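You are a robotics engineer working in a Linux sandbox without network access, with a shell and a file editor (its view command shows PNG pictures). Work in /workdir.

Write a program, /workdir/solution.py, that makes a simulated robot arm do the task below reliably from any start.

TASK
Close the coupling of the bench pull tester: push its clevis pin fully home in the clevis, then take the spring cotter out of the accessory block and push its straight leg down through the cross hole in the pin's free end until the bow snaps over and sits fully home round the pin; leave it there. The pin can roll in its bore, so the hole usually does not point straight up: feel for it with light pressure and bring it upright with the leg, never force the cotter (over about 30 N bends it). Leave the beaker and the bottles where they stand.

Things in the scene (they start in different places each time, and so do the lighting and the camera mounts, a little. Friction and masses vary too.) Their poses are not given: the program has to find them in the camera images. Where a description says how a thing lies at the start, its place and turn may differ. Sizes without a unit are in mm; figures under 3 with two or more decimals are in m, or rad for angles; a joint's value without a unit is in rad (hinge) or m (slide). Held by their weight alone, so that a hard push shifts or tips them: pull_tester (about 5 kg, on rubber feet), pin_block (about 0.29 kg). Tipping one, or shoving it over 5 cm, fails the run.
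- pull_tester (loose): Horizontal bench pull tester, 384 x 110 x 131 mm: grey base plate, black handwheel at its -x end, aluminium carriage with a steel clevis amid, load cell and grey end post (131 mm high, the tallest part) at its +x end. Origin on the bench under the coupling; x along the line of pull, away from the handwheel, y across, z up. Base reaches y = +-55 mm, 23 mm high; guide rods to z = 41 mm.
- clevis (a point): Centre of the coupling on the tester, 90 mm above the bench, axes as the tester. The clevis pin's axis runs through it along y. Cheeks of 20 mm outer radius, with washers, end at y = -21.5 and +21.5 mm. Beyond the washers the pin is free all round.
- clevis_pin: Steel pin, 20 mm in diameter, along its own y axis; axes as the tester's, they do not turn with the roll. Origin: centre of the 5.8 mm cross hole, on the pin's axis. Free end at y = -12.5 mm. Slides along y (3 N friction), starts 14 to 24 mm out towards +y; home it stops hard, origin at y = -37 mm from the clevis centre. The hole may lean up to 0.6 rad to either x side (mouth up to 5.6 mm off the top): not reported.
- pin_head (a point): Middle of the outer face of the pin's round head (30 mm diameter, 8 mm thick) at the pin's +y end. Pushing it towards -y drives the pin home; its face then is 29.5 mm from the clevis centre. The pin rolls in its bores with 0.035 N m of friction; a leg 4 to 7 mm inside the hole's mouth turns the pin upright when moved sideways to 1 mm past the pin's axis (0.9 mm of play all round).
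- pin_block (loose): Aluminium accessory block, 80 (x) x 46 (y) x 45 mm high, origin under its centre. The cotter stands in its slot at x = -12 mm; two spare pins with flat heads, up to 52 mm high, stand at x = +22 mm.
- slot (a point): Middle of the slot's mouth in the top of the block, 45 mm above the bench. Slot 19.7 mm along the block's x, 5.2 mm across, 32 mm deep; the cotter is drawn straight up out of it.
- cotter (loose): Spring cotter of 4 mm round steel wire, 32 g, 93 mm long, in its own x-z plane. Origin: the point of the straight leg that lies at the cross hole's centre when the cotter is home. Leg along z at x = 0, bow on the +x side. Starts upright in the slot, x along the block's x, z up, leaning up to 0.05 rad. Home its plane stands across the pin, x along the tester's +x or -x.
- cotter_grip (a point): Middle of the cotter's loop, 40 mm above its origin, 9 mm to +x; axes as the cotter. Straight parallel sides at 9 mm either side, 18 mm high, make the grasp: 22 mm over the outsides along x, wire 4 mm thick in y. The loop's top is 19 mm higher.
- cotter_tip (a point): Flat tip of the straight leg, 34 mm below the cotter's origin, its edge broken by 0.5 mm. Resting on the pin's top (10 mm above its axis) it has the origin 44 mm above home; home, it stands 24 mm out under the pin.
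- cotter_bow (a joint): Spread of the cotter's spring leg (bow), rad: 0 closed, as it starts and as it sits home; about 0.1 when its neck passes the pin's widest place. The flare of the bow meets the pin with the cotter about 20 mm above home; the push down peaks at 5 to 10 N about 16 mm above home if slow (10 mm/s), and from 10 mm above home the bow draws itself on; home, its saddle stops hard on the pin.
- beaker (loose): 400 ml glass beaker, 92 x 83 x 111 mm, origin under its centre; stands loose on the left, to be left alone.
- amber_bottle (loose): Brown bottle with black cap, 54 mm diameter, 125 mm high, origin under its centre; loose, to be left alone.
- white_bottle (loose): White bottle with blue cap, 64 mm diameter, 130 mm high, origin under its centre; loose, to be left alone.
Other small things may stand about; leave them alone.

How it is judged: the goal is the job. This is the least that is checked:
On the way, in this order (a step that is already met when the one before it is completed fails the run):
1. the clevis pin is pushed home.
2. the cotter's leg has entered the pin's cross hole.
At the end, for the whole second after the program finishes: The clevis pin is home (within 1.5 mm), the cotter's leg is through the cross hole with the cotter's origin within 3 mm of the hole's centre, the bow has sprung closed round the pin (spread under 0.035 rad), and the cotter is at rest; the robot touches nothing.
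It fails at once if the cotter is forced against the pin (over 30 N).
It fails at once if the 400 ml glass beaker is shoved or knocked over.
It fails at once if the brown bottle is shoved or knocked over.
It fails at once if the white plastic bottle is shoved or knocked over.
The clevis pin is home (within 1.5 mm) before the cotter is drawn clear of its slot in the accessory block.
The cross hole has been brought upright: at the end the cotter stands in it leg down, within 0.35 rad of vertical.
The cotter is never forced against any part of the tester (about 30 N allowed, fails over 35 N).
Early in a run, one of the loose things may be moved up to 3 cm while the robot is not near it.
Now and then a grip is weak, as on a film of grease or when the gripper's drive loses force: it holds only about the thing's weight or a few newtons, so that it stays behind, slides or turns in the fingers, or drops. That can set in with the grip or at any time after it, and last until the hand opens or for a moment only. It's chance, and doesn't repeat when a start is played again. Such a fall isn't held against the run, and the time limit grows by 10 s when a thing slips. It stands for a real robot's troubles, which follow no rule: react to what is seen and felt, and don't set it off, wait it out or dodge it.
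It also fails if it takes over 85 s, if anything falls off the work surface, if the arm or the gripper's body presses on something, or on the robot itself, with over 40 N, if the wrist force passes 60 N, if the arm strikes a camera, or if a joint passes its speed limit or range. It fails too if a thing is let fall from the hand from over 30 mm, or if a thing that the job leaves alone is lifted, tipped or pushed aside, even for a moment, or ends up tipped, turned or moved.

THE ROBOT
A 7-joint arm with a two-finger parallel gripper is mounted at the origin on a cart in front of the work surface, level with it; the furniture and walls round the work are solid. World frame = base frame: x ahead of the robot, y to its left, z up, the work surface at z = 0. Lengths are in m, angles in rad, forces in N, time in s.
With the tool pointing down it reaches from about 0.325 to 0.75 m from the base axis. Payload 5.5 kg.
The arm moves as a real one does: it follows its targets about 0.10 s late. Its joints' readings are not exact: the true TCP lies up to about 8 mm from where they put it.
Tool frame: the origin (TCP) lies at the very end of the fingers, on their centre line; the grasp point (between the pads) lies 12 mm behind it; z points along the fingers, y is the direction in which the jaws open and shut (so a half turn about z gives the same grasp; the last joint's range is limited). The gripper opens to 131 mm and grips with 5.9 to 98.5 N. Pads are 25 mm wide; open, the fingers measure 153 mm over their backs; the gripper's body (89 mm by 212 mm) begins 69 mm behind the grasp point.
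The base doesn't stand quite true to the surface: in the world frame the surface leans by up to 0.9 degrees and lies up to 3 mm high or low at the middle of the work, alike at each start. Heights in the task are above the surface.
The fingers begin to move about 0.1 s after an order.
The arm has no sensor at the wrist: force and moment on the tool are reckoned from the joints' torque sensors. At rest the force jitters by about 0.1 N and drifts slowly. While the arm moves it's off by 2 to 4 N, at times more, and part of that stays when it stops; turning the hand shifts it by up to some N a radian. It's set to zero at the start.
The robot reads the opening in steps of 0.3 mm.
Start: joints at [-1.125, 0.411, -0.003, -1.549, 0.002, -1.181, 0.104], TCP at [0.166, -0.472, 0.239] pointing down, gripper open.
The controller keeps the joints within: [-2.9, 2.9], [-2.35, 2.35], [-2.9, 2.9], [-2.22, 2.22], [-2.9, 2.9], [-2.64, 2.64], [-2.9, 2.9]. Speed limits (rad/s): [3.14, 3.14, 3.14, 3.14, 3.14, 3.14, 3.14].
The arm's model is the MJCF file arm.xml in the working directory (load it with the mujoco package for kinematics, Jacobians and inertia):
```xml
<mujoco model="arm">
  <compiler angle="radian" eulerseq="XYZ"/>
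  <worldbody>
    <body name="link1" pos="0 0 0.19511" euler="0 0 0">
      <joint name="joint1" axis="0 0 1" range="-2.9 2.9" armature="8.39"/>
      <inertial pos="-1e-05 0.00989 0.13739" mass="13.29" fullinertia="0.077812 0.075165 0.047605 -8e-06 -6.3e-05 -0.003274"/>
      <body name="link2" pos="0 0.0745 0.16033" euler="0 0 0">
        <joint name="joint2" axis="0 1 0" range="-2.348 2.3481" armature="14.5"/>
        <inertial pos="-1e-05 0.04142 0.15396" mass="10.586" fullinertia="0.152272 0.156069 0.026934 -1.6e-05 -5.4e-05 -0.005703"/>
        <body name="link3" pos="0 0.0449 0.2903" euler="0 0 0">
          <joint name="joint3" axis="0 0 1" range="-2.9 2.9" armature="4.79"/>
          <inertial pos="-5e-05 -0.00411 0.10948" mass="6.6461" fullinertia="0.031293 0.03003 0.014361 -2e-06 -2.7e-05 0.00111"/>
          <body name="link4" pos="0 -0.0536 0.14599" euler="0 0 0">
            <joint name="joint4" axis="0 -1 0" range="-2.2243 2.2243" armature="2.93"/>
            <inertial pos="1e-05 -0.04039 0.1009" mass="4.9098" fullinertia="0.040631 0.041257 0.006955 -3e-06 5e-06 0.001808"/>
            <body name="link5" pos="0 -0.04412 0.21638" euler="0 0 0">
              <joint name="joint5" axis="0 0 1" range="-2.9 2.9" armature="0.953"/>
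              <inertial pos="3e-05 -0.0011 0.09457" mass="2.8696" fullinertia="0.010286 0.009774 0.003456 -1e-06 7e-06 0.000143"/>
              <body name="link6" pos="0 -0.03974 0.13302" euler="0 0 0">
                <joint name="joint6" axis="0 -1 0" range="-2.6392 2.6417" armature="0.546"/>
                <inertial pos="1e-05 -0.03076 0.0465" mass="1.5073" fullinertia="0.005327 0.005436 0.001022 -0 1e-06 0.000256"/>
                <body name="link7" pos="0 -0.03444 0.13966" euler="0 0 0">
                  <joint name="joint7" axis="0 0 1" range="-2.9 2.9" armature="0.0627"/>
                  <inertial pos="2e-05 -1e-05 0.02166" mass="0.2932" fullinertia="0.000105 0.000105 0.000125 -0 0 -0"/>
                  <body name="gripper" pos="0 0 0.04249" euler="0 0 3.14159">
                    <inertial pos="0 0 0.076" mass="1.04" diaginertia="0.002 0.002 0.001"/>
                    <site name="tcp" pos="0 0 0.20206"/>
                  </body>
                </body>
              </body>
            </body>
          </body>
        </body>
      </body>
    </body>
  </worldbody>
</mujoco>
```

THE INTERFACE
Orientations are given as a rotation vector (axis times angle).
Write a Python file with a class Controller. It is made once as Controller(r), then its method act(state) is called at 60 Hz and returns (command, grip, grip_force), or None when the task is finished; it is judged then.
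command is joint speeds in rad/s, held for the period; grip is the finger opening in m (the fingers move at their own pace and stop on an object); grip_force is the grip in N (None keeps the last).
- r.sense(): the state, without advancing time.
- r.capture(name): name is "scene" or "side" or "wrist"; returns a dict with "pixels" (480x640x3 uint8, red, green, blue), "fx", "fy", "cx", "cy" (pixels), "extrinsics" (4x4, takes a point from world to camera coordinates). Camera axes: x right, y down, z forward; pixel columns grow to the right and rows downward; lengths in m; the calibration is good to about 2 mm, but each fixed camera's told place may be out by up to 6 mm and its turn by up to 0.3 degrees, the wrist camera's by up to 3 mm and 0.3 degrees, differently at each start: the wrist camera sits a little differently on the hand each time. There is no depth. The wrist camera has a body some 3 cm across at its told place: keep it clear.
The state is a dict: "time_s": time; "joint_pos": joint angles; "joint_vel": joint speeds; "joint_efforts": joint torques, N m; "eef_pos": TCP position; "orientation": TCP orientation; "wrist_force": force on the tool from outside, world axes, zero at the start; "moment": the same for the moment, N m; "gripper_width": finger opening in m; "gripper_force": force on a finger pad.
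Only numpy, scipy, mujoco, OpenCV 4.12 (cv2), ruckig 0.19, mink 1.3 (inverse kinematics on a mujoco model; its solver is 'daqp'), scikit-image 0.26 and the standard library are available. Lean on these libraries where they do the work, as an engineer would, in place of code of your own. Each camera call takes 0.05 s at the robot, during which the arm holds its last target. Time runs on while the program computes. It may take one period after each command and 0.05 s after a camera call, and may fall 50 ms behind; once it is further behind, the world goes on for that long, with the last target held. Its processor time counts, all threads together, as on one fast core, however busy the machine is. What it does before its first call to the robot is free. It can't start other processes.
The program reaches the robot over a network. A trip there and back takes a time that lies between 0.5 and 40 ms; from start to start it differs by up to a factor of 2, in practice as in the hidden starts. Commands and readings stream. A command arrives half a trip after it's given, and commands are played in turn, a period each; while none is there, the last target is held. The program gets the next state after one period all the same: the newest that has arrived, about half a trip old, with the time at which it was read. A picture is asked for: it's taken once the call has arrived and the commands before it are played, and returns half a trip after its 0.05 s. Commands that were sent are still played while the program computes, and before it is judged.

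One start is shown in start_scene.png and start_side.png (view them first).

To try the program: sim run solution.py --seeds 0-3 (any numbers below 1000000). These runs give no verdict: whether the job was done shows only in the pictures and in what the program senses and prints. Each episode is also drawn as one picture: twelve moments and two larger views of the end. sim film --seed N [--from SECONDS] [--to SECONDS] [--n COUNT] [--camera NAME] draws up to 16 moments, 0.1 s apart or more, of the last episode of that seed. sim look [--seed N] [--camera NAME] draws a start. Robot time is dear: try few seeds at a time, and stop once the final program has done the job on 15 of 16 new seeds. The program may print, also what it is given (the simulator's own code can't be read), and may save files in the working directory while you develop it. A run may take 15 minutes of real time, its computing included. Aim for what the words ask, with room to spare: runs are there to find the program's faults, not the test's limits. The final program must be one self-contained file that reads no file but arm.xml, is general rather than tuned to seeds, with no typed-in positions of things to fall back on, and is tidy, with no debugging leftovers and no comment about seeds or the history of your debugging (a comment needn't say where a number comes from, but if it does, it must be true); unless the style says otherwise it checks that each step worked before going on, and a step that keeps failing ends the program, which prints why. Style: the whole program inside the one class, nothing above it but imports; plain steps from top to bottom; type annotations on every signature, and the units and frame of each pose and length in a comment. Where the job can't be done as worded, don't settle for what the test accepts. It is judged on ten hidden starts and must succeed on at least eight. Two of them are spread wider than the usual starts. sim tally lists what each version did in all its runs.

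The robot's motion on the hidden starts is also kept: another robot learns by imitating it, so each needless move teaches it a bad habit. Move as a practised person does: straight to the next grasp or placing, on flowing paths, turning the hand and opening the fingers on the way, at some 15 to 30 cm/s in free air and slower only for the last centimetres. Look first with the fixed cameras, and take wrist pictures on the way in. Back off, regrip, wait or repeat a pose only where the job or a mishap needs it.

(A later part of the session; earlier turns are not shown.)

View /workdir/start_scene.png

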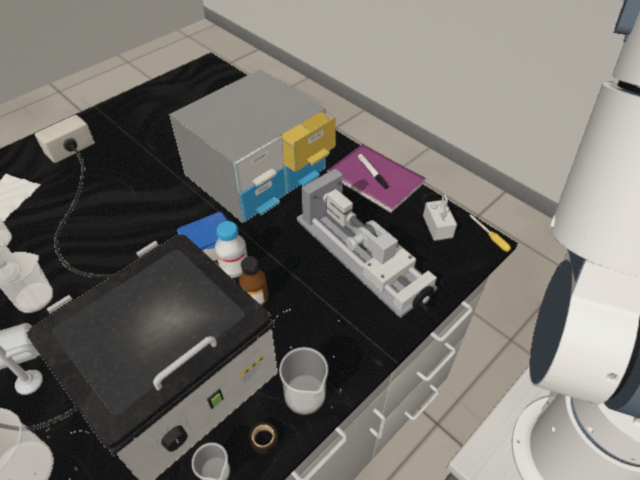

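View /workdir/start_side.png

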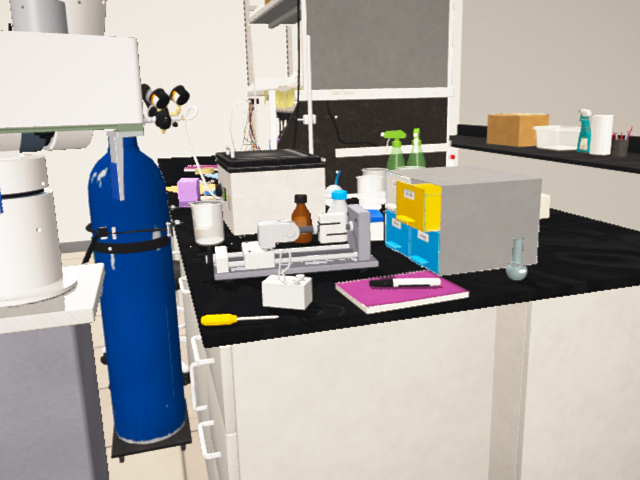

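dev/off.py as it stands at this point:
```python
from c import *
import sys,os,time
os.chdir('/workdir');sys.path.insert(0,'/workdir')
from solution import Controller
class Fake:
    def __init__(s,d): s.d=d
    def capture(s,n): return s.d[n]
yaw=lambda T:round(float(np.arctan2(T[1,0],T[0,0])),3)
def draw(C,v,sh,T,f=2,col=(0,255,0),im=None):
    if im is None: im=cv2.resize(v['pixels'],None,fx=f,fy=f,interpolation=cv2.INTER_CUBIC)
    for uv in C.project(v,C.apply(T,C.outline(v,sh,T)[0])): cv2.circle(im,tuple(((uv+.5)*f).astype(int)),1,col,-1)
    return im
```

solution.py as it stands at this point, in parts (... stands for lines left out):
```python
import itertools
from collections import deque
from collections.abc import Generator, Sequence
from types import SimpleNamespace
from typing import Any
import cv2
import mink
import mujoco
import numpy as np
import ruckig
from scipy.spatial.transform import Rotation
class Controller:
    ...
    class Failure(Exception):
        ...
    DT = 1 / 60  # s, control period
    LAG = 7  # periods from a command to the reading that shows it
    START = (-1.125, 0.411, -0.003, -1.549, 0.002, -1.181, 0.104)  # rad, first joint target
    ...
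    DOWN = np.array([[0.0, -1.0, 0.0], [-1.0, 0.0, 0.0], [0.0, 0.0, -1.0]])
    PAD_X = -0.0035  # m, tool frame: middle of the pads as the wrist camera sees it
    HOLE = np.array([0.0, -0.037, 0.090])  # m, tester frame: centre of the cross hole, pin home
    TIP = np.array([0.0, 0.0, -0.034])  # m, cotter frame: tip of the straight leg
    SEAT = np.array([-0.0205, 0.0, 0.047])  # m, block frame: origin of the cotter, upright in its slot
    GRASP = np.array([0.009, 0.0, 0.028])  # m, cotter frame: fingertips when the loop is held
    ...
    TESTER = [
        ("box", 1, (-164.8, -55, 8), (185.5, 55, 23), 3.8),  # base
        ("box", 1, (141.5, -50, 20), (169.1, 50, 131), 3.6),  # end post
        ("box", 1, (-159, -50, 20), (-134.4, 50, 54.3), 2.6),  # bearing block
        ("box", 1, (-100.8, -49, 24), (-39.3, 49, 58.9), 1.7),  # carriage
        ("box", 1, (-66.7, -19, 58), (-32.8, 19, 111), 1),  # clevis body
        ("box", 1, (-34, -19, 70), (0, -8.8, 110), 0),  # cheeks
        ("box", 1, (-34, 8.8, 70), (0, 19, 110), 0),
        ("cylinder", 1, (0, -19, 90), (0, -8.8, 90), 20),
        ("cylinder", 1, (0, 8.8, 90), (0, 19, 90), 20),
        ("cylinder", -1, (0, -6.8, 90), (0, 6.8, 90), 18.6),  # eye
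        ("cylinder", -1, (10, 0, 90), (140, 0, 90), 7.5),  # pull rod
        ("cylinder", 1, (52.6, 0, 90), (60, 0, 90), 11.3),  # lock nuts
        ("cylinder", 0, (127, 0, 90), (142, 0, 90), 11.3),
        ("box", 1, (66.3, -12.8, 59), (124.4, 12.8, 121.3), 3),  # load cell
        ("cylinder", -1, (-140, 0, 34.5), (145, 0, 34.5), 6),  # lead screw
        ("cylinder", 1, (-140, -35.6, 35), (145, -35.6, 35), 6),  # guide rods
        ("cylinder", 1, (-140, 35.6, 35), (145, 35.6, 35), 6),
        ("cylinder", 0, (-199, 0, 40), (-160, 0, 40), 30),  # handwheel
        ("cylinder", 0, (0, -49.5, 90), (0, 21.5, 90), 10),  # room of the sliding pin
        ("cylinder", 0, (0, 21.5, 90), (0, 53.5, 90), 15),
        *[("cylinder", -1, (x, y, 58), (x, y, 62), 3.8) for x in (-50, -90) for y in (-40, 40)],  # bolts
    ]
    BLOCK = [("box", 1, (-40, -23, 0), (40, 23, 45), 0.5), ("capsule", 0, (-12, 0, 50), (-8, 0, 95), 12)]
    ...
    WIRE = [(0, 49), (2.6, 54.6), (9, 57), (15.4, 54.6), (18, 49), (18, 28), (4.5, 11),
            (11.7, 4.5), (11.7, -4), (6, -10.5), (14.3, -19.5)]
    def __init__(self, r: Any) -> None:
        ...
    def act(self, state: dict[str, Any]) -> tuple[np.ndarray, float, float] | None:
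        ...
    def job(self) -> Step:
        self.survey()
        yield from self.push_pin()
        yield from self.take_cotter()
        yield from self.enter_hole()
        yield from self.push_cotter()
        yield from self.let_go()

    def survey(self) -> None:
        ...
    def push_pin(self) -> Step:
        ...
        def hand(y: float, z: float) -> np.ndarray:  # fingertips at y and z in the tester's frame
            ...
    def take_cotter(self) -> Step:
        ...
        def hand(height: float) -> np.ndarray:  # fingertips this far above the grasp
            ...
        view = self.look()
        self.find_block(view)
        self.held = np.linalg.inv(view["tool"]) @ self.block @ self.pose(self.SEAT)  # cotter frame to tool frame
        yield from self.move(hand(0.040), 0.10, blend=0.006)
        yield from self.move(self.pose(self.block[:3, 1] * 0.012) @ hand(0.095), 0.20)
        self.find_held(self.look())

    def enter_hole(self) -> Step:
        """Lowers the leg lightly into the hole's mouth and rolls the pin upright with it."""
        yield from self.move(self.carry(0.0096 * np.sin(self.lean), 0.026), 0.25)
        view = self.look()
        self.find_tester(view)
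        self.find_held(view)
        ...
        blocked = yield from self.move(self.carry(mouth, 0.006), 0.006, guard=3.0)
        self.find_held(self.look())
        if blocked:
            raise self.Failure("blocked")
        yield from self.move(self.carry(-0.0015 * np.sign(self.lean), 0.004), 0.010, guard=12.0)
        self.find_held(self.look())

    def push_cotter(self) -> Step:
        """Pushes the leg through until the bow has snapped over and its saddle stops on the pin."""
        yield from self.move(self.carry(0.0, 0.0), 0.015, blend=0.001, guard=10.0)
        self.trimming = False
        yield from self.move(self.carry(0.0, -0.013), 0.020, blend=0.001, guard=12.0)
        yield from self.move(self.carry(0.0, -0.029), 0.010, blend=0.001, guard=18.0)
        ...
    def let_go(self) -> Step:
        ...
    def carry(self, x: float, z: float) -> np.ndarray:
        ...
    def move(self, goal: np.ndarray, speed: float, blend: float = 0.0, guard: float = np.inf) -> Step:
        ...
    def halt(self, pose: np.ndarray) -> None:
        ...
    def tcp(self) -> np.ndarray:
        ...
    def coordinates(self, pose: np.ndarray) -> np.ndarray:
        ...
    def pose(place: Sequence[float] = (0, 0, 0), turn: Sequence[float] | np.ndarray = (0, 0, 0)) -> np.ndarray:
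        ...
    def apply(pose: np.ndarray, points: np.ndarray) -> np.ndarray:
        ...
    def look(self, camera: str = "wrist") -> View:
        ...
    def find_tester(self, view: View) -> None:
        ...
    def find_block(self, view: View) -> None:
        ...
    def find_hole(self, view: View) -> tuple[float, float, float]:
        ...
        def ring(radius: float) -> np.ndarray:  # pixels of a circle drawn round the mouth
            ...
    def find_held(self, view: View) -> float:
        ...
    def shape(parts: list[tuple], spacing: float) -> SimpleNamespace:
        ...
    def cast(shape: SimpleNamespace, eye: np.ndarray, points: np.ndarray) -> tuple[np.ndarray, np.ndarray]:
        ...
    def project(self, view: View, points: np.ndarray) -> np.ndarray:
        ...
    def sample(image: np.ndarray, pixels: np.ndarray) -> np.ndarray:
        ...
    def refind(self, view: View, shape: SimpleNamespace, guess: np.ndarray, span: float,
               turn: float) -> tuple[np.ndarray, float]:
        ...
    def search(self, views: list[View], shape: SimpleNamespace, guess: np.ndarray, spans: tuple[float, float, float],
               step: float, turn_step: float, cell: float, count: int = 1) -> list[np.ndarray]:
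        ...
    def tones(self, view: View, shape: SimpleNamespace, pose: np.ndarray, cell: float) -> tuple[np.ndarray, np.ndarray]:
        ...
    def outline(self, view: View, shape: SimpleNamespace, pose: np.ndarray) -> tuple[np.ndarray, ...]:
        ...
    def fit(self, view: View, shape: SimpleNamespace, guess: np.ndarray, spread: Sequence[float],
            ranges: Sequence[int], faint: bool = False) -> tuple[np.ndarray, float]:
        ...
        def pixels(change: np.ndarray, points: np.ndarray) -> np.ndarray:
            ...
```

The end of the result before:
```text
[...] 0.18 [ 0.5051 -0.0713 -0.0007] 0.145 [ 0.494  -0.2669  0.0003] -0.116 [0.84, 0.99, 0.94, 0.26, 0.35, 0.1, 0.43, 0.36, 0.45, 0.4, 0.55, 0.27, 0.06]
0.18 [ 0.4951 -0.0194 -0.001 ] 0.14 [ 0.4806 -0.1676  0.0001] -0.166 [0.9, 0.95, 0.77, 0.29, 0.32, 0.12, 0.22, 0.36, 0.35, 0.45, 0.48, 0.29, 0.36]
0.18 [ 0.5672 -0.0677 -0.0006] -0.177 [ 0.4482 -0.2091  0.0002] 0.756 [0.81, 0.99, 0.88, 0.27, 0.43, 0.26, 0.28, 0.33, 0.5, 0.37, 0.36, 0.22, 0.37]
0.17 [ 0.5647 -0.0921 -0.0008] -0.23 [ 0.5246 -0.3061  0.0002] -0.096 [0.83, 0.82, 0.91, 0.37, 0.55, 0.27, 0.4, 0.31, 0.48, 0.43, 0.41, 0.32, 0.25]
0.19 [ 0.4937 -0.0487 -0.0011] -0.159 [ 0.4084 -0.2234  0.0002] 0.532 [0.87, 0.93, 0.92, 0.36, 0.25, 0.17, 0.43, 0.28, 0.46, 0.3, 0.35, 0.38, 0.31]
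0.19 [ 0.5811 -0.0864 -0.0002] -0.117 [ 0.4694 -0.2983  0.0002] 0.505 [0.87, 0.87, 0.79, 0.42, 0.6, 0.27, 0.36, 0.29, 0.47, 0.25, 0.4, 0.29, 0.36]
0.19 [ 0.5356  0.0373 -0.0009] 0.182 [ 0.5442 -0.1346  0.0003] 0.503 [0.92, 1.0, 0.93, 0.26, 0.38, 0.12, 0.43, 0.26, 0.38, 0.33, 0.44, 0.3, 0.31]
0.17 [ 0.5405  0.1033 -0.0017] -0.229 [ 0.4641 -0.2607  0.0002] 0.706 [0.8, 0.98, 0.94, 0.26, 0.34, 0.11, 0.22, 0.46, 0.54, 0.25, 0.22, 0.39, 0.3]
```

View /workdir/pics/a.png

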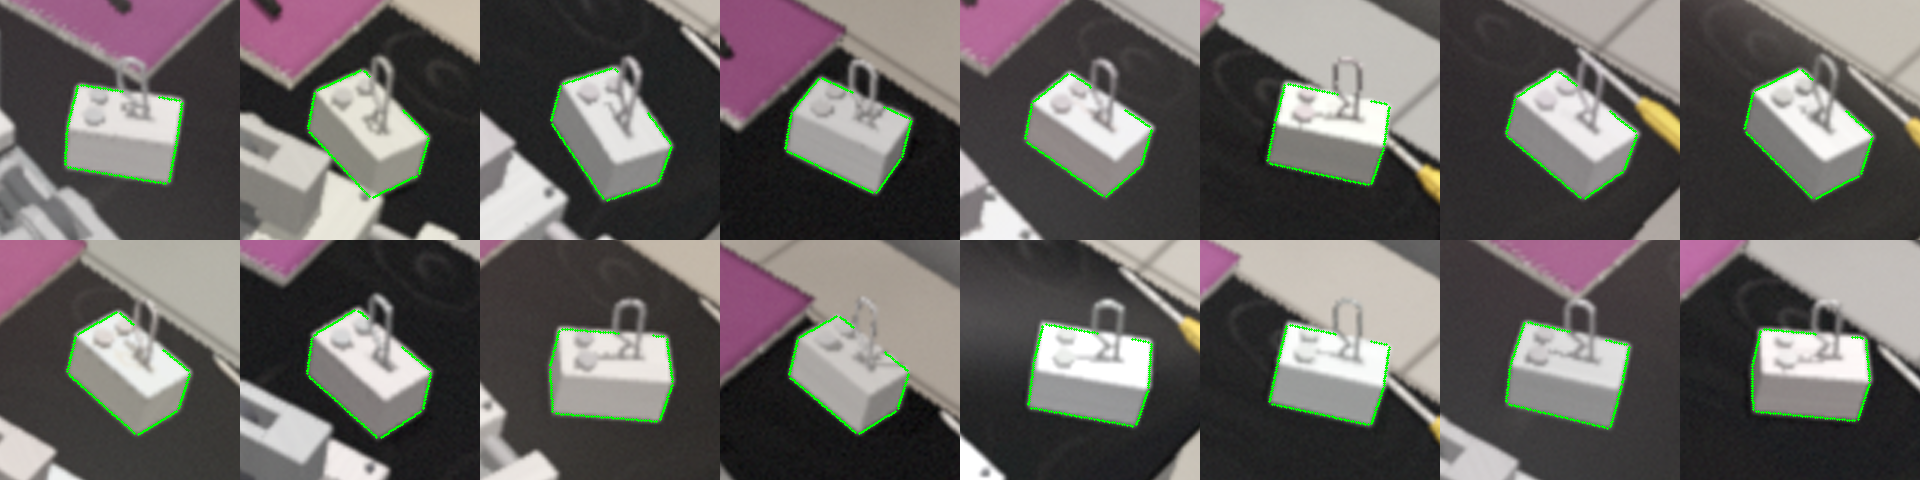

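```bash
cd /workdir; cat > dev/wrap.txt <<'E'


import pickle, time, sys, traceback
np.set_printoptions(precision=2, suppress=True, linewidth=200)
class Controller(Controller):
    def __init__(s, r):
        super().__init__(r); s.L=[]; s.V=[]; s.where=''; s.tester=s.block=s.held=np.eye(4); s.nm=0
    def say(s,*a): print('%.2f'%s.state['time_s'],*a)
    def six(s,T): return np.r_[T[:3,3]*1000,Rotation.from_matrix(T[:3,:3]).as_rotvec()*100]
    def act(s, st):
        try: r=super().act(st)
        except Exception: traceback.print_exc(file=sys.stdout); r=None
        s.L.append(dict(st,target=s.target,trim=s.trim.copy(),where=s.where,tester=s.tester,held=s.held,nm=s.nm,opening=s.opening))
        if r is None:
            fn='/workdir/data/run_%d.pkl'%(time.time()*1000%1e8); pickle.dump(dict(L=s.L,V=s.V,mount=s.mount),open(fn,'wb')); print('LOG',fn)
        return r
    def move(s,*a,**k):
        s.where=sys._getframe(1).f_code.co_name; s.nm+=1
        r=yield from super().move(*a,**k)
        if r: s.say('guard',s.where,k.get('guard'))
        return r
    def look(s,*a,**k):
        v=super().look(*a,**k); v['fits']=[]
        s.V.append(dict({n:v[n] for n in v if n not in('gray','log','free')},t=s.state['time_s'],state=s.state,where=sys._getframe(1).f_code.co_name,tester=s.tester,block=s.block,held=s.held)); return v
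    def fit(s,view,shape,guess,*a,**k):
        T,m=super().fit(view,shape,guess,*a,**k)
        n='tester' if shape is s.tester_shape else 'block' if shape is s.block_shape else 'cotter'
        view['fits'].append((n,T,m))
        if 'tool' in view and n!='cotter': s.say(n,'%.2f'%m,s.six(np.linalg.inv(getattr(s,n))@T))
        elif 'tool' in view: s.say(n,'%.2f'%m,'tip in tool',s.six(s.pose(turn=s.DOWN.T)@np.linalg.inv(view['tool'])@T@s.pose(s.TIP)),'vs hole',s.six(s.pose(-s.HOLE)@np.linalg.inv(s.tester)@T@s.pose(s.TIP)))
        return T,m
    def find_hole(s,v):
        r=super().find_hole(v); s.say('hole lean %.3f out %.2f m %.2f'%(r[0],r[1]*1000,r[2])); v['fits'].append(('hole',s.tester,r)); return r
E
cat > dev/go.sh <<'E'
cd /workdir; cat solution.py dev/wrap.txt $2 > dev/logged.py; sim run dev/logged.py --seeds $1 | tee dev/last.txt; cat dev/last.txt >> dev/all.txt
E
cat > dev/show.py <<'E'
from off import *
import re
def logs(fn='dev/last.txt'):
    o={}
    for l in open(fn):
        if m:=re.match(r'seed (\d+):',l): k=int(m[1])
        if 'LOG' in l: o[k]=l.split()[-1]
    return o
def load(k): return pickle.load(open(logs('dev/all.txt')[k],'rb'))
def tile(C,v,crop=(270,215,130,130),f=3):
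    v=dict(v,free=np.ones((480,640),np.float32));im=cv2.resize(v['pixels'],None,fx=f,fy=f,interpolation=cv2.INTER_CUBIC)
    x,y,w,h=crop
    for n,T,m in v['fits']:
        if n=='cotter': draw(C,v,C.cotter_shape,T,f,(255,0,0),im)
        if n=='hole':
            a=np.linspace(0,6.28,12);t=m[0]+np.arcsin(.29*np.cos(a));uv=C.project(v,C.apply(T,C.HOLE+np.c_[.01*np.sin(t),m[1]+.0029*np.sin(a),.01*np.cos(t)]))
            for p in uv: cv2.circle(im,tuple(((p+.5)*f).astype(int)),0,(0,0,255),-1)
            if v['where']=='push_pin': x,y=(uv.mean(0)-[w/2,h/2]).astype(int)
    im=im[y*f:(y+h)*f,x*f:(x+w)*f].copy();cv2.putText(im,'%.1f %s'%(v['t'],v['where']),(3,14),0,.5,(255,255,0));return im
def trace(d,where,n=4):
    for l in [l for l in d['L'] if l['where'] in where][::n]:
        Ti=np.linalg.inv(l['tester']);C=Controller
        tip=lambda T:((Ti@T@l['held'])@np.r_[C.TIP,1])[:3]-C.HOLE
        print('%.2f'%l['time_s'],l['nm'],'cmd',(tip(l['target'])*1000).round(1),'meas',(tip(C.pose(l['eef_pos'],l['orientation']))*1000).round(1),'trim',(l['trim']*1000).round(1),'F',(Ti[:3,:3]@l['wrist_force']).round(1),'%.1f %.0f'%(l['gripper_width']*1000,l['gripper_force']))
if __name__=='__main__':
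    C=Controller(None);rows=[]
    for k in ([int(a) for a in sys.argv[1:]] or logs()):
        V=[v for v in load(k)['V'] if 'tool' in v and any(f[0] in('hole','cotter') for f in v['fits'])]
        t=[tile(C,v) for v in V];rows+=t+[t[0]*0]*(-len(t)%6)
    save('a.png',grid(rows,6))
E
bash dev/go.sh 0-2; cd dev; python show.py; python -c "
from show import *
trace(load(0),('enter_hole','push_cotter','let_go'),5)"
```

View /workdir/pics/a.png

```text
seed 0: ran (22.37 s, 0.17 s of it while the program computed)
  peaks (forces smoothed over 0.04 s; joint_speed as a share of its limit): {'wrist_N': 13.3, 'joint_speed': 0.49}
  printed:
    2.82 tester 0.97 [ 2.33 12.87  1.77  0.7   0.46 -0.29]
    5.58 tester 0.94 [  6.7  -16.08   0.21   0.16   0.07  -0.03]
    5.58 hole lean 0.025 out 0.60 m 0.27
    6.37 tester 0.96 [ 0.12  0.41 -0.19 -0.04  0.01  0.03]
    8.66 guard push_pin 7.0
    8.66 tester 0.94 [ 0.04 -0.36  0.36  0.12 -0.12 -0.04]
    8.66 hole lean 0.475 out -0.30 m 0.79
    10.19 block 1.00 [10.52  2.12 -0.53  0.23 -0.04  2.13]
    11.32 block 1.00 [-0.83 -0.   -0.41  0.16 -0.09 -0.12]
    12.43 cotter 0.78 tip in tool [ -7.62   3.97 -61.68   1.23  -1.67  -0.33] vs hole [ 61.36 -82.03  19.43   1.02  -1.47  79.5 ]
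    13.57 tester 0.93 [ 1.26  1.25 -1.56 -0.2  -0.05  0.24]
    13.57 cotter 0.75 tip in tool [ -7.46   4.15 -61.68   1.58  -3.39  -0.47] vs hole [ 3.39 -0.81 28.05  0.67 -1.53  0.39]
    13.57 hole lean 0.475 out -0.30 m 0.71
    15.67 cotter 0.69 tip in tool [ -7.33   3.99 -61.68   1.11  -3.69  -0.43] vs hole [ 4.25 -0.27  6.28 -0.57 -0.25 -0.04]
    16.43 cotter 0.67 tip in tool [ -6.84   4.33 -61.67   1.53  -4.26  -0.7 ] vs hole [ 0.24  0.17  5.18 -0.17 -0.93 -0.27]
    20.11 guard push_cotter 8.0
    20.11 cotter 0.23 tip in tool [ -7.26   4.28 -61.68   2.45  -3.3   -0.57] vs hole [  0.21  -0.04 -33.16   0.73   0.06  -0.14]
    LOG /workdir/data/run_14515988.pkl
seed 1: ran (18.41 s, 0.15 s of it while the program computed)
  peaks (forces smoothed over 0.04 s; joint_speed as a share of its limit): {'wrist_N': 14.07, 'joint_speed': 0.23}
  printed:
    2.67 tester 0.83 [21.02 -8.41  0.6   0.72  0.06 -0.15]
    5.05 guard push_pin 7.0
    5.05 tester 0.87 [ 0.    0.29 -0.26  0.52  0.16  0.01]
    5.05 hole lean -0.050 out -0.30 m 1.00
    6.55 block 1.00 [ 3.15  3.51 -1.4   0.16  0.05 -2.73]
    7.68 block 1.00 [-0.16 -0.41  0.18  0.1   0.03  0.02]
    8.83 cotter 0.85 tip in tool [ -7.77   4.39 -61.29   1.42   0.78  -0.25] vs hole [-81.77 -60.29  20.26   0.54  -0.43 -47.84]
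    9.75 tester 0.92 [ 1.25  1.33 -1.12  0.14 -0.01  0.12]
    9.75 cotter 0.60 tip in tool [ -7.76   4.13 -61.29   1.31   0.83  -0.35] vs hole [-1.03  0.27 28.06 -0.07 -0.26 -0.8 ]
    9.75 hole lean -0.063 out -0.60 m 1.00
    11.83 cotter 0.72 tip in tool [ -7.64   3.9  -61.3    0.73   0.66  -0.35] vs hole [-0.53 -0.19  6.4  -0.7  -0.06 -0.07]
    12.25 cotter 0.70 tip in tool [ -7.74   4.46 -61.28   1.28   0.76  -0.28] vs hole [-1.16  0.61  3.13 -0.01  0.43  0.01]
    16.16 guard push_cotter 8.0
    16.16 cotter 0.43 tip in tool [ -7.75   4.6  -61.29   2.07   0.71  -0.38] vs hole [  1.27   0.27 -33.79   0.62  -0.07  -0.07]
    LOG /workdir/data/run_14511364.pkl
seed 2: ran (19.54 s, 0.16 s of it while the program computed)
  peaks (forces smoothed over 0.04 s; joint_speed as a share of its limit): {'wrist_N': 12.22, 'joint_speed': 0.3}
  printed:
    2.86 tester 0.90 [14.64 16.05  0.28  0.66  0.97 -0.54]
    5.37 guard push_pin 7.0
    5.37 tester 0.92 [ 0.04 -0.14  0.3   0.16  0.14 -0.02]
    5.37 hole lean 0.275 out -0.45 m 1.00
    7.28 block 1.00 [ 4.92 -6.45 -1.32  0.15  0.02  0.62]
    8.41 block 1.00 [-0.64 -0.12 -0.82  0.09  0.07 -0.31]
    9.52 cotter 0.77 tip in tool [ -7.18   4.56 -62.31   1.18  -1.56  -0.49] vs hole [   4.02 -213.51   19.63    0.37   -2.44   40.69]
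    10.78 tester 0.92 [ 0.97  1.03 -1.73 -0.14 -0.05  0.05]
    10.78 cotter 0.67 tip in tool [ -7.18   4.24 -62.31   0.93  -1.78  -0.54] vs hole [ 1.79 -1.45 30.19 -0.02 -0.6   0.79]
    10.78 hole lean 0.262 out -0.45 m 1.00
    12.87 cotter 0.63 tip in tool [ -7.35   3.78 -62.31  -0.29  -2.29  -0.34] vs hole [ 2.26 -0.21  6.31 -1.33 -0.45  0.13]
    13.46 cotter 0.55 tip in tool [ -6.76   4.75 -62.31   1.73  -3.66  -0.84] vs hole [-0.53  0.48  2.76  0.73 -1.65 -0.24]
    17.31 guard push_cotter 8.0
    17.31 cotter 0.33 tip in tool [ -7.76   4.51 -62.31   1.11  -1.62  -0.44] vs hole [  0.29  -0.11 -33.06   0.12  -0.01   0.14]
    LOG /workdir/data/run_14515541.pkl
seed 0 drawn, picture: /workdir/pics/film_21_0.png
seed 1 drawn, picture: /workdir/pics/film_21_1.png
seed 2 drawn, picture: /workdir/pics/film_21_2.png
3 run
12.43 18 cmd [ 59.6 -80.5  19. ] meas [ 61.5 -82.2  19.2] trim [0. 0. 0.] F [-1.5  0.6 -1. ] 20.4 60
12.57 18 cmd [ 59.2 -80.   19. ] meas [ 60.3 -81.2  19.5] trim [0. 0. 0.] F [-1.5  0.7 -1. ] 20.4 60
12.66 18 cmd [ 57.4 -77.5  19.2] meas [ 60.5 -81.1  19.8] trim [0. 0. 0.] F [-1.1 -0.1 -0.6] 20.4 60
12.74 18 cmd [ 53.6 -72.2  19.7] meas [ 59.1 -79.4  19.2] trim [0. 0. 0.] F [-0.9  0.6 -0.3] 20.4 60
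12.82 18 cmd [ 47.9 -64.1  20.4] meas [ 54.3 -75.1  18.7] trim [0. 0. 0.] F [-0.4 -1.7 -0.3] 20.4 60
12.91 18 cmd [ 40.7 -53.8  21.3] meas [ 49.3 -67.5  19.3] trim [0. 0. 0.] F [-1.1 -1.  -0.1] 20.4 60
12.99 18 cmd [ 33.1 -42.8  22.3] meas [ 42.6 -57.1  20.3] trim [0. 0. 0.] F [-1.3 -0.6 -1.1] 20.4 60
13.07 18 cmd [ 25.6 -31.8  23.2] meas [ 35.1 -45.4  21.4] trim [0. 0. 0.] F [0.3 0.8 0.1] 20.4 60
13.16 18 cmd [ 18.3 -21.   24.2] meas [ 27.6 -34.   22.6] trim [0. 0. 0.] F [ 0.5  0.8 -0.4] 20.4 60
13.24 18 cmd [ 12.1 -11.7  25. ] meas [ 20.2 -23.1  23.7] trim [0. 0. 0.] F [-0.3 -1.5 -2.2] 20.4 60
13.32 18 cmd [ 7.7 -5.1 25.6] meas [ 13.7 -13.3  24.8] trim [0. 0. 0.] F [ 0.4 -1.  -0.1] 20.4 60
13.41 18 cmd [ 5.2 -1.3 25.9] meas [ 8.9 -6.  25.8] trim [0. 0. 0.] F [ 0.3  1.1 -0.1] 20.4 60
13.49 18 cmd [ 4.4 -0.1 26. ] meas [ 5.8 -1.5 26.4] trim [0. 0. 0.] F [ 1.3 -0.1 -0.6] 20.4 60
13.57 19 cmd [ 3.2 -1.3 27.5] meas [ 3.4 -0.9 28.1] trim [-0. -0. -0.] F [ 3.3 -1.5 -0.7] 20.4 60
13.72 19 cmd [ 3.4 -1.2 26.2] meas [ 3.  -1.1 27.5] trim [-0.  -0.1 -0.1] F [ 3.8 -2.  -1.5] 20.4 60
13.80 19 cmd [ 3.6 -0.9 23.1] meas [ 3.3 -0.8 27.4] trim [-0.  -0.2 -0.1] F [ 4.3 -0.9 -0.8] 20.4 60
13.88 19 cmd [ 3.9 -0.6 19.8] meas [ 3.8 -1.  26.9] trim [-0.  -0.2 -0.1] F [2.7 0.3 1.1] 20.4 60
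13.97 19 cmd [ 4.2 -0.3 16.6] meas [ 2.  -1.1 22.4] trim [-0.  -0.2 -0.1] F [ 0.8 -0.5  0. ] 20.4 60
14.05 20 cmd [ 4.4 -0.  14.2] meas [ 2.1 -1.3 18. ] trim [-0.  -0.2 -0.1] F [ 2.6  0.  -0.7] 20.4 60
14.13 20 cmd [ 4.3 -0.  14.3] meas [ 3.  -0.9 14.5] trim [ 0.1 -0.1 -0. ] F [ 2.6 -0.5 -1.4] 20.4 60
14.22 20 cmd [ 4.3 -0.  14. ] meas [ 3.1 -0.9 13.2] trim [ 0.5 -0.   0.2] F [ 2.1 -1.3 -0.6] 20.4 60
14.30 20 cmd [ 4.3 -0.  13.6] meas [ 4.5 -0.5 14. ] trim [0.6 0.1 0.3] F [ 2.1 -1.3 -0.3] 20.4 60
14.38 20 cmd [ 4.4 -0.  13.2] meas [ 5.  -0.2 14.2] trim [0.5 0.2 0.3] F [ 2.6 -1.3 -0.7] 20.4 60
14.47 20 cmd [ 4.4 -0.  12.8] meas [ 4.9 -0.1 13.9] trim [0.3 0.3 0.1] F [ 3.1 -1.6 -0.6] 20.4 60
14.55 20 cmd [ 4.4 -0.  12.4] meas [ 5.1  0.  13.4] trim [0.2 0.3 0. ] F [ 1.9 -1.8 -0.9] 20.4 60
14.63 21 cmd [ 4.4 -0.  11.9] meas [ 5.7 -0.2 13.1] trim [-0.   0.4 -0.1] F [ 2.5 -2.  -1.6] 20.4 60
14.72 21 cmd [ 4.4 -0.  11.4] meas [ 6.3 -0.1 12.9] trim [-0.4  0.5 -0.3] F [ 2.  -0.7 -1.6] 20.4 60
14.80 21 cmd [ 4.4 -0.  10.9] meas [ 6.1  0.  12.3] trim [-0.8  0.6 -0.5] F [ 3.2 -1.3 -1. ] 20.4 60
14.88 21 cmd [ 4.4 -0.  10.4] meas [ 4.7 -0.2 11.1] trim [-1.   0.7 -0.6] F [ 3.9 -1.5 -1. ] 20.4 60
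14.97 21 cmd [ 4.4 -0.   9.9] meas [ 3.9 -0.3 10.3] trim [-0.9  0.7 -0.5] F [ 2.9 -0.9 -0.9] 20.4 60
15.05 21 cmd [ 4.4 -0.   9.4] meas [ 3.8 -0.3  9.8] trim [-0.7  0.8 -0.5] F [ 2.7 -1.4 -0.1] 20.4 60
15.13 21 cmd [ 4.4 -0.   8.9] meas [ 3.7 -0.3  9.1] trim [-0.6  0.8 -0.4] F [ 1.5 -1.5 -0.1] 20.4 60
15.22 21 cmd [ 4.4 -0.   8.4] meas [ 3.7 -0.3  8.6] trim [-0.4  0.8 -0.2] F [ 2.2 -1.8  0.3] 20.4 60
15.30 21 cmd [ 4.4 -0.   7.9] meas [ 3.8 -0.2  8.2] trim [-0.2  0.8 -0.1] F [ 2.9 -2.   0. ] 20.4 60
15.38 21 cmd [ 4.4 -0.   7.4] meas [ 3.9 -0.2  7.8] trim [-0.1  0.8 -0. ] F [ 2.2 -2.4 -0.8] 20.4 60
15.47 21 cmd [ 4.4 -0.   6.9] meas [ 4.  -0.2  7.4] trim [0.  0.8 0. ] F [ 1.8 -1.8 -1.1] 20.4 60
15.55 21 cmd [ 4.4 -0.   6.4] meas [ 4.2 -0.1  7. ] trim [0.1 0.8 0.1] F [ 2.1 -2.5 -1.3] 20.4 60
15.63 21 cmd [ 4.4 -0.   6. ] meas [ 4.3 -0.1  6.6] trim [0.1 0.8 0.1] F [ 3.6 -1.4 -0.9] 20.4 60
15.78 22 cmd [4.1 0.  5.9] meas [ 4.  -0.2  5.8] trim [0.2 0.8 0.1] F [ 3.7 -0.  -1. ] 20.4 60
15.86 22 cmd [3.3 0.  5.6] meas [ 4.  -0.1  5.8] trim [0.3 0.8 0.2] F [ 3.1 -0.1 -0.4] 20.4 60
15.94 22 cmd [2.5 0.  5.4] meas [ 3.4 -0.2  5.2] trim [0.3 0.9 0.3] F [ 3.5  1.1 -1.1] 20.4 60
16.02 22 cmd [1.7 0.  5.1] meas [ 2.8 -0.1  4.5] trim [0.4 0.9 0.5] F [ 4.4 -0.1 -0.3] 20.4 60
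16.11 22 cmd [0.9 0.  4.8] meas [ 2.1 -0.1  3.8] trim [0.3 0.9 0.8] F [ 4.8 -0.1 -0. ] 20.4 60
16.19 22 cmd [0.1 0.  4.6] meas [ 1.3 -0.1  3.2] trim [0.3 0.9 1.2] F [ 7.4 -0.6 -0.7] 20.4 60
16.27 22 cmd [-0.7  0.   4.3] meas [ 0.3 -0.2  3.5] trim [0.2 0.9 1.6] F [ 6.6 -0.3 -1.1] 20.4 60
16.36 22 cmd [-1.4  0.   4. ] meas [-0.2 -0.1  4.4] trim [0.2 0.9 1.7] F [ 6.2 -1.7 -1.4] 20.4 60
16.51 23 cmd [-1.5  0.   4. ] meas [-1.1 -0.   5.3] trim [0.1 0.9 1.5] F [ 8.5  0.1 -2.8] 20.4 60
16.59 23 cmd [-1.1  0.   3. ] meas [-1.3 -0.1  5.3] trim [0.1 0.9 1.2] F [ 8.3 -0.1 -2.2] 20.4 60
16.68 23 cmd [-0.7  0.   1.8] meas [-1.  -0.   5.2] trim [0.  0.9 0.8] F [ 6.8 -0.1 -0.7] 20.4 60
16.76 24 cmd [-0.2  0.   0.6] meas [-0.7  0.1  4.8] trim [0.  0.9 0.4] F [ 5.   0.1 -1.6] 20.4 60
16.84 24 cmd [-0.2  0.  -1. ] meas [-0.4  0.2  4.2] trim [0.  0.9 0.4] F [ 4.3 -0.3 -0.4] 20.4 60
16.93 24 cmd [-0.1  0.  -2.7] meas [-0.3  0.3  2. ] trim [0.  0.9 0.4] F [ 5.1 -1.8 -1.2] 20.4 60
17.01 24 cmd [-0.1  0.  -4.3] meas [-0.4  0.2 -0.5] trim [0.  0.9 0.4] F [ 4.5 -2.6  0.3] 20.4 60
17.09 24 cmd [-0.1  0.  -6. ] meas [-0.4  0.2 -2.8] trim [0.  0.9 0.4] F [4.  0.1 1.3] 20.4 60
17.18 24 cmd [-0.1  0.  -7.7] meas [-0.4  0.2 -4.8] trim [0.  0.9 0.4] F [ 3.6 -1.  -0.5] 20.4 60
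17.26 24 cmd [-0.1  0.  -9.3] meas [-0.4  0.2 -6.6] trim [0.  0.9 0.4] F [ 4.  -1.8 -1.3] 20.4 60
17.34 24 cmd [ -0.  -0. -11.] meas [-0.4  0.1 -8.4] trim [0.  0.9 0.4] F [ 4.2 -2.  -1.1] 20.4 60
17.43 25 cmd [ -0.   -0.  -12.6] meas [ -0.4   0.1 -10.1] trim [0.  0.9 0.4] F [ 4.1 -2.3 -0.4] 20.4 60
17.51 25 cmd [ -0.  -0. -13.] meas [ -0.4   0.1 -11.8] trim [0.  0.9 0.4] F [ 4.4 -4.1 -1.1] 20.4 60
17.59 25 cmd [ -0.   -0.  -13.6] meas [ -0.1   0.1 -12.6] trim [0.  0.9 0.4] F [ 3.4 -2.4 -0.7] 20.4 60
17.68 25 cmd [ -0.   -0.  -14.5] meas [  0.1   0.1 -12.8] trim [0.  0.9 0.4] F [ 2.9 -2.6  0.4] 20.4 60
17.76 25 cmd [ -0.   -0.  -15.3] meas [  0.3   0.1 -13.4] trim [0.  0.9 0.4] F [ 2.3 -0.8  4.6] 20.4 60
17.84 25 cmd [ -0.   -0.  -16.1] meas [  0.6   0.1 -13.9] trim [0.  0.9 0.4] F [2.3 0.1 8.8] 20.4 60
17.93 25 cmd [ -0.  -0. -17.] meas [  0.8   0.  -14.4] trim [0.  0.9 0.4] F [ 3.2 -0.3 12.5] 20.4 60
18.01 25 cmd [ -0.   -0.  -17.8] meas [  0.9   0.1 -15.3] trim [0.  0.9 0.4] F [ 5.  -0.4 10.2] 20.4 60
18.09 25 cmd [ -0.   -0.  -18.6] meas [  0.9   0.1 -16.4] trim [0.  0.9 0.4] F [ 5.3 -0.1  9.2] 20.4 60
18.18 25 cmd [ -0.   -0.  -19.5] meas [  0.9   0.1 -17.1] trim [0.  0.9 0.4] F [ 5.5 -0.1  6.2] 20.4 60
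18.26 25 cmd [ -0.   -0.  -20.3] meas [  0.9   0.1 -18.1] trim [0.  0.9 0.4] F [ 4.3 -1.8  6.1] 20.4 60
18.34 25 cmd [ -0.   -0.  -21.1] meas [  0.9   0.1 -19.1] trim [0.  0.9 0.4] F [ 5.9 -3.   4.1] 20.4 60
18.43 25 cmd [ -0.  -0. -22.] meas [  0.8   0.2 -20.3] trim [0.  0.9 0.4] F [ 6.2 -2.4  2.2] 20.4 60
18.51 25 cmd [ -0.   -0.  -22.8] meas [  0.7   0.1 -21.1] trim [0.  0.9 0.4] F [ 7.2 -1.9  4.1] 20.4 60
18.59 25 cmd [ -0.   -0.  -23.6] meas [  0.7   0.1 -21.9] trim [0.  0.9 0.4] F [ 7.4 -1.6  1.9] 20.4 60
18.68 25 cmd [ -0.   -0.  -24.5] meas [  0.5   0.1 -23.2] trim [0.  0.9 0.4] F [ 7.5 -0.3 -1.1] 20.4 60
18.76 25 cmd [ -0.   -0.  -25.3] meas [  0.5   0.1 -23.9] trim [0.  0.9 0.4] F [ 6.9 -0.9  0.4] 20.4 60
18.84 25 cmd [ -0.   -0.  -26.1] meas [  0.4   0.  -24.6] trim [0.  0.9 0.4] F [ 7.5 -1.1 -0.3] 20.4 60
18.93 25 cmd [ -0.  -0. -27.] meas [  0.4   0.  -25.7] trim [0.  0.9 0.4] F [10.  -1.9 -1.5] 20.4 60
19.01 25 cmd [ -0.   -0.  -27.8] meas [  0.3   0.  -26.5] trim [0.  0.9 0.4] F [ 8.8 -2.1 -2.7] 20.4 60
19.09 26 cmd [  0.   -0.  -28.5] meas [  0.3   0.  -27.5] trim [0.  0.9 0.4] F [10.1 -1.8 -3. ] 20.4 60
19.18 26 cmd [ -0.   -0.  -28.9] meas [  0.2   0.  -28.3] trim [0.  0.9 0.4] F [ 8.4 -0.2 -3.9] 20.4 60
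19.26 26 cmd [ -0.   -0.  -29.4] meas [  0.2   0.  -28.8] trim [0.  0.9 0.4] F [ 8.7 -0.2 -3.8] 20.4 60
19.34 26 cmd [ -0.   -0.  -29.9] meas [  0.1   0.  -29.3] trim [0.  0.9 0.4] F [ 7.6 -1.1 -4.7] 20.4 60
19.43 26 cmd [ -0.   -0.  -30.4] meas [  0.   -0.  -29.8] trim [0.  0.9 0.4] F [ 7.9 -1.1 -4.4] 20.4 60
19.51 26 cmd [ -0.   -0.  -30.9] meas [ -0.   -0.  -30.3] trim [0.  0.9 0.4] F [ 8.1 -0.7 -3.8] 20.4 60
19.59 26 cmd [  0.   -0.  -31.4] meas [ -0.4  -0.1 -30.8] trim [0.  0.9 0.4] F [ 8.1  0.9 -2.8] 20.4 60
19.68 26 cmd [  0.   -0.  -31.9] meas [ -0.5  -0.1 -31.2] trim [0.  0.9 0.4] F [ 6.9  0.7 -0.9] 20.4 60
19.76 26 cmd [  0.   -0.  -32.4] meas [ -0.6  -0.1 -31.6] trim [0.  0.9 0.4] F [6.7 0.3 0.1] 20.4 60
19.84 26 cmd [  0.   -0.  -32.9] meas [ -0.6  -0.2 -31.9] trim [0.  0.9 0.4] F [5.9 0.1 0.6] 20.4 60
19.93 26 cmd [  0.   -0.  -33.4] meas [ -0.5  -0.2 -32.3] trim [0.  0.9 0.4] F [ 5.8 -0.2  2.6] 20.4 60
20.01 26 cmd [  0.   -0.  -33.9] meas [ -0.3  -0.2 -32.7] trim [0.  0.9 0.4] F [5.2 0.2 4.2] 20.4 60
20.09 26 cmd [  0.   -0.  -33.9] meas [ -0.1  -0.2 -33. ] trim [0.  0.9 0.4] F [5.4 1.1 5.8] 20.4 60
20.24 26 cmd [  0.2   0.1 -33.9] meas [  0.4  -0.  -33.3] trim [0.  0.9 0.4] F [5.7 0.2 5.7] 20.4 60
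20.32 26 cmd [  0.2   0.1 -33.9] meas [ -0.6   0.  -33.6] trim [0.  0.9 0.4] F [3.2 0.1 0.7] 24.5 0
20.41 27 cmd [  0.2   0.1 -33.7] meas [ -1.6  -0.2 -34.3] trim [0.  0.9 0.4] F [ 3.  -2.2 -0.7] 40.3 0
20.49 27 cmd [  0.2   0.1 -30.7] meas [ -1.6  -0.2 -34.2] trim [0.  0.9 0.4] F [ 4.3 -1.7 -1.1] 48.4 0
20.57 27 cmd [  0.1   0.2 -21.4] meas [ -2.2  -0.3 -34.1] trim [0.  0.9 0.4] F [ 4.6 -0.7 -0.4] 49.8 0
20.66 27 cmd [ 0.1  0.3 -6.8] meas [ -7.5  -1.4 -31.1] trim [0.  0.9 0.4] F [ 2.7 -0.3 -3.5] 49.8 0
20.74 27 cmd [0.  0.4 8.7] meas [ -5.7  -1.1 -17.2] trim [0.  0.9 0.4] F [ 2.7 -1.6 -0.1] 50.1 0
20.82 27 cmd [-0.   0.5 20.3] meas [-4.1 -0.5 -0.9] trim [0.  0.9 0.4] F [ 3.8 -0.6  0.3] 50.1 0
20.91 27 cmd [-0.1  0.5 25.4] meas [-2.9 -0.3 13.3] trim [0.  0.9 0.4] F [ 2.3 -1.  -1.7] 50.1 0
20.99 27 cmd [-0.1  0.6 26.1] meas [-2.1  0.1 21.6] trim [0.  0.9 0.4] F [ 3.  -1.6  1.7] 50.1 0
```

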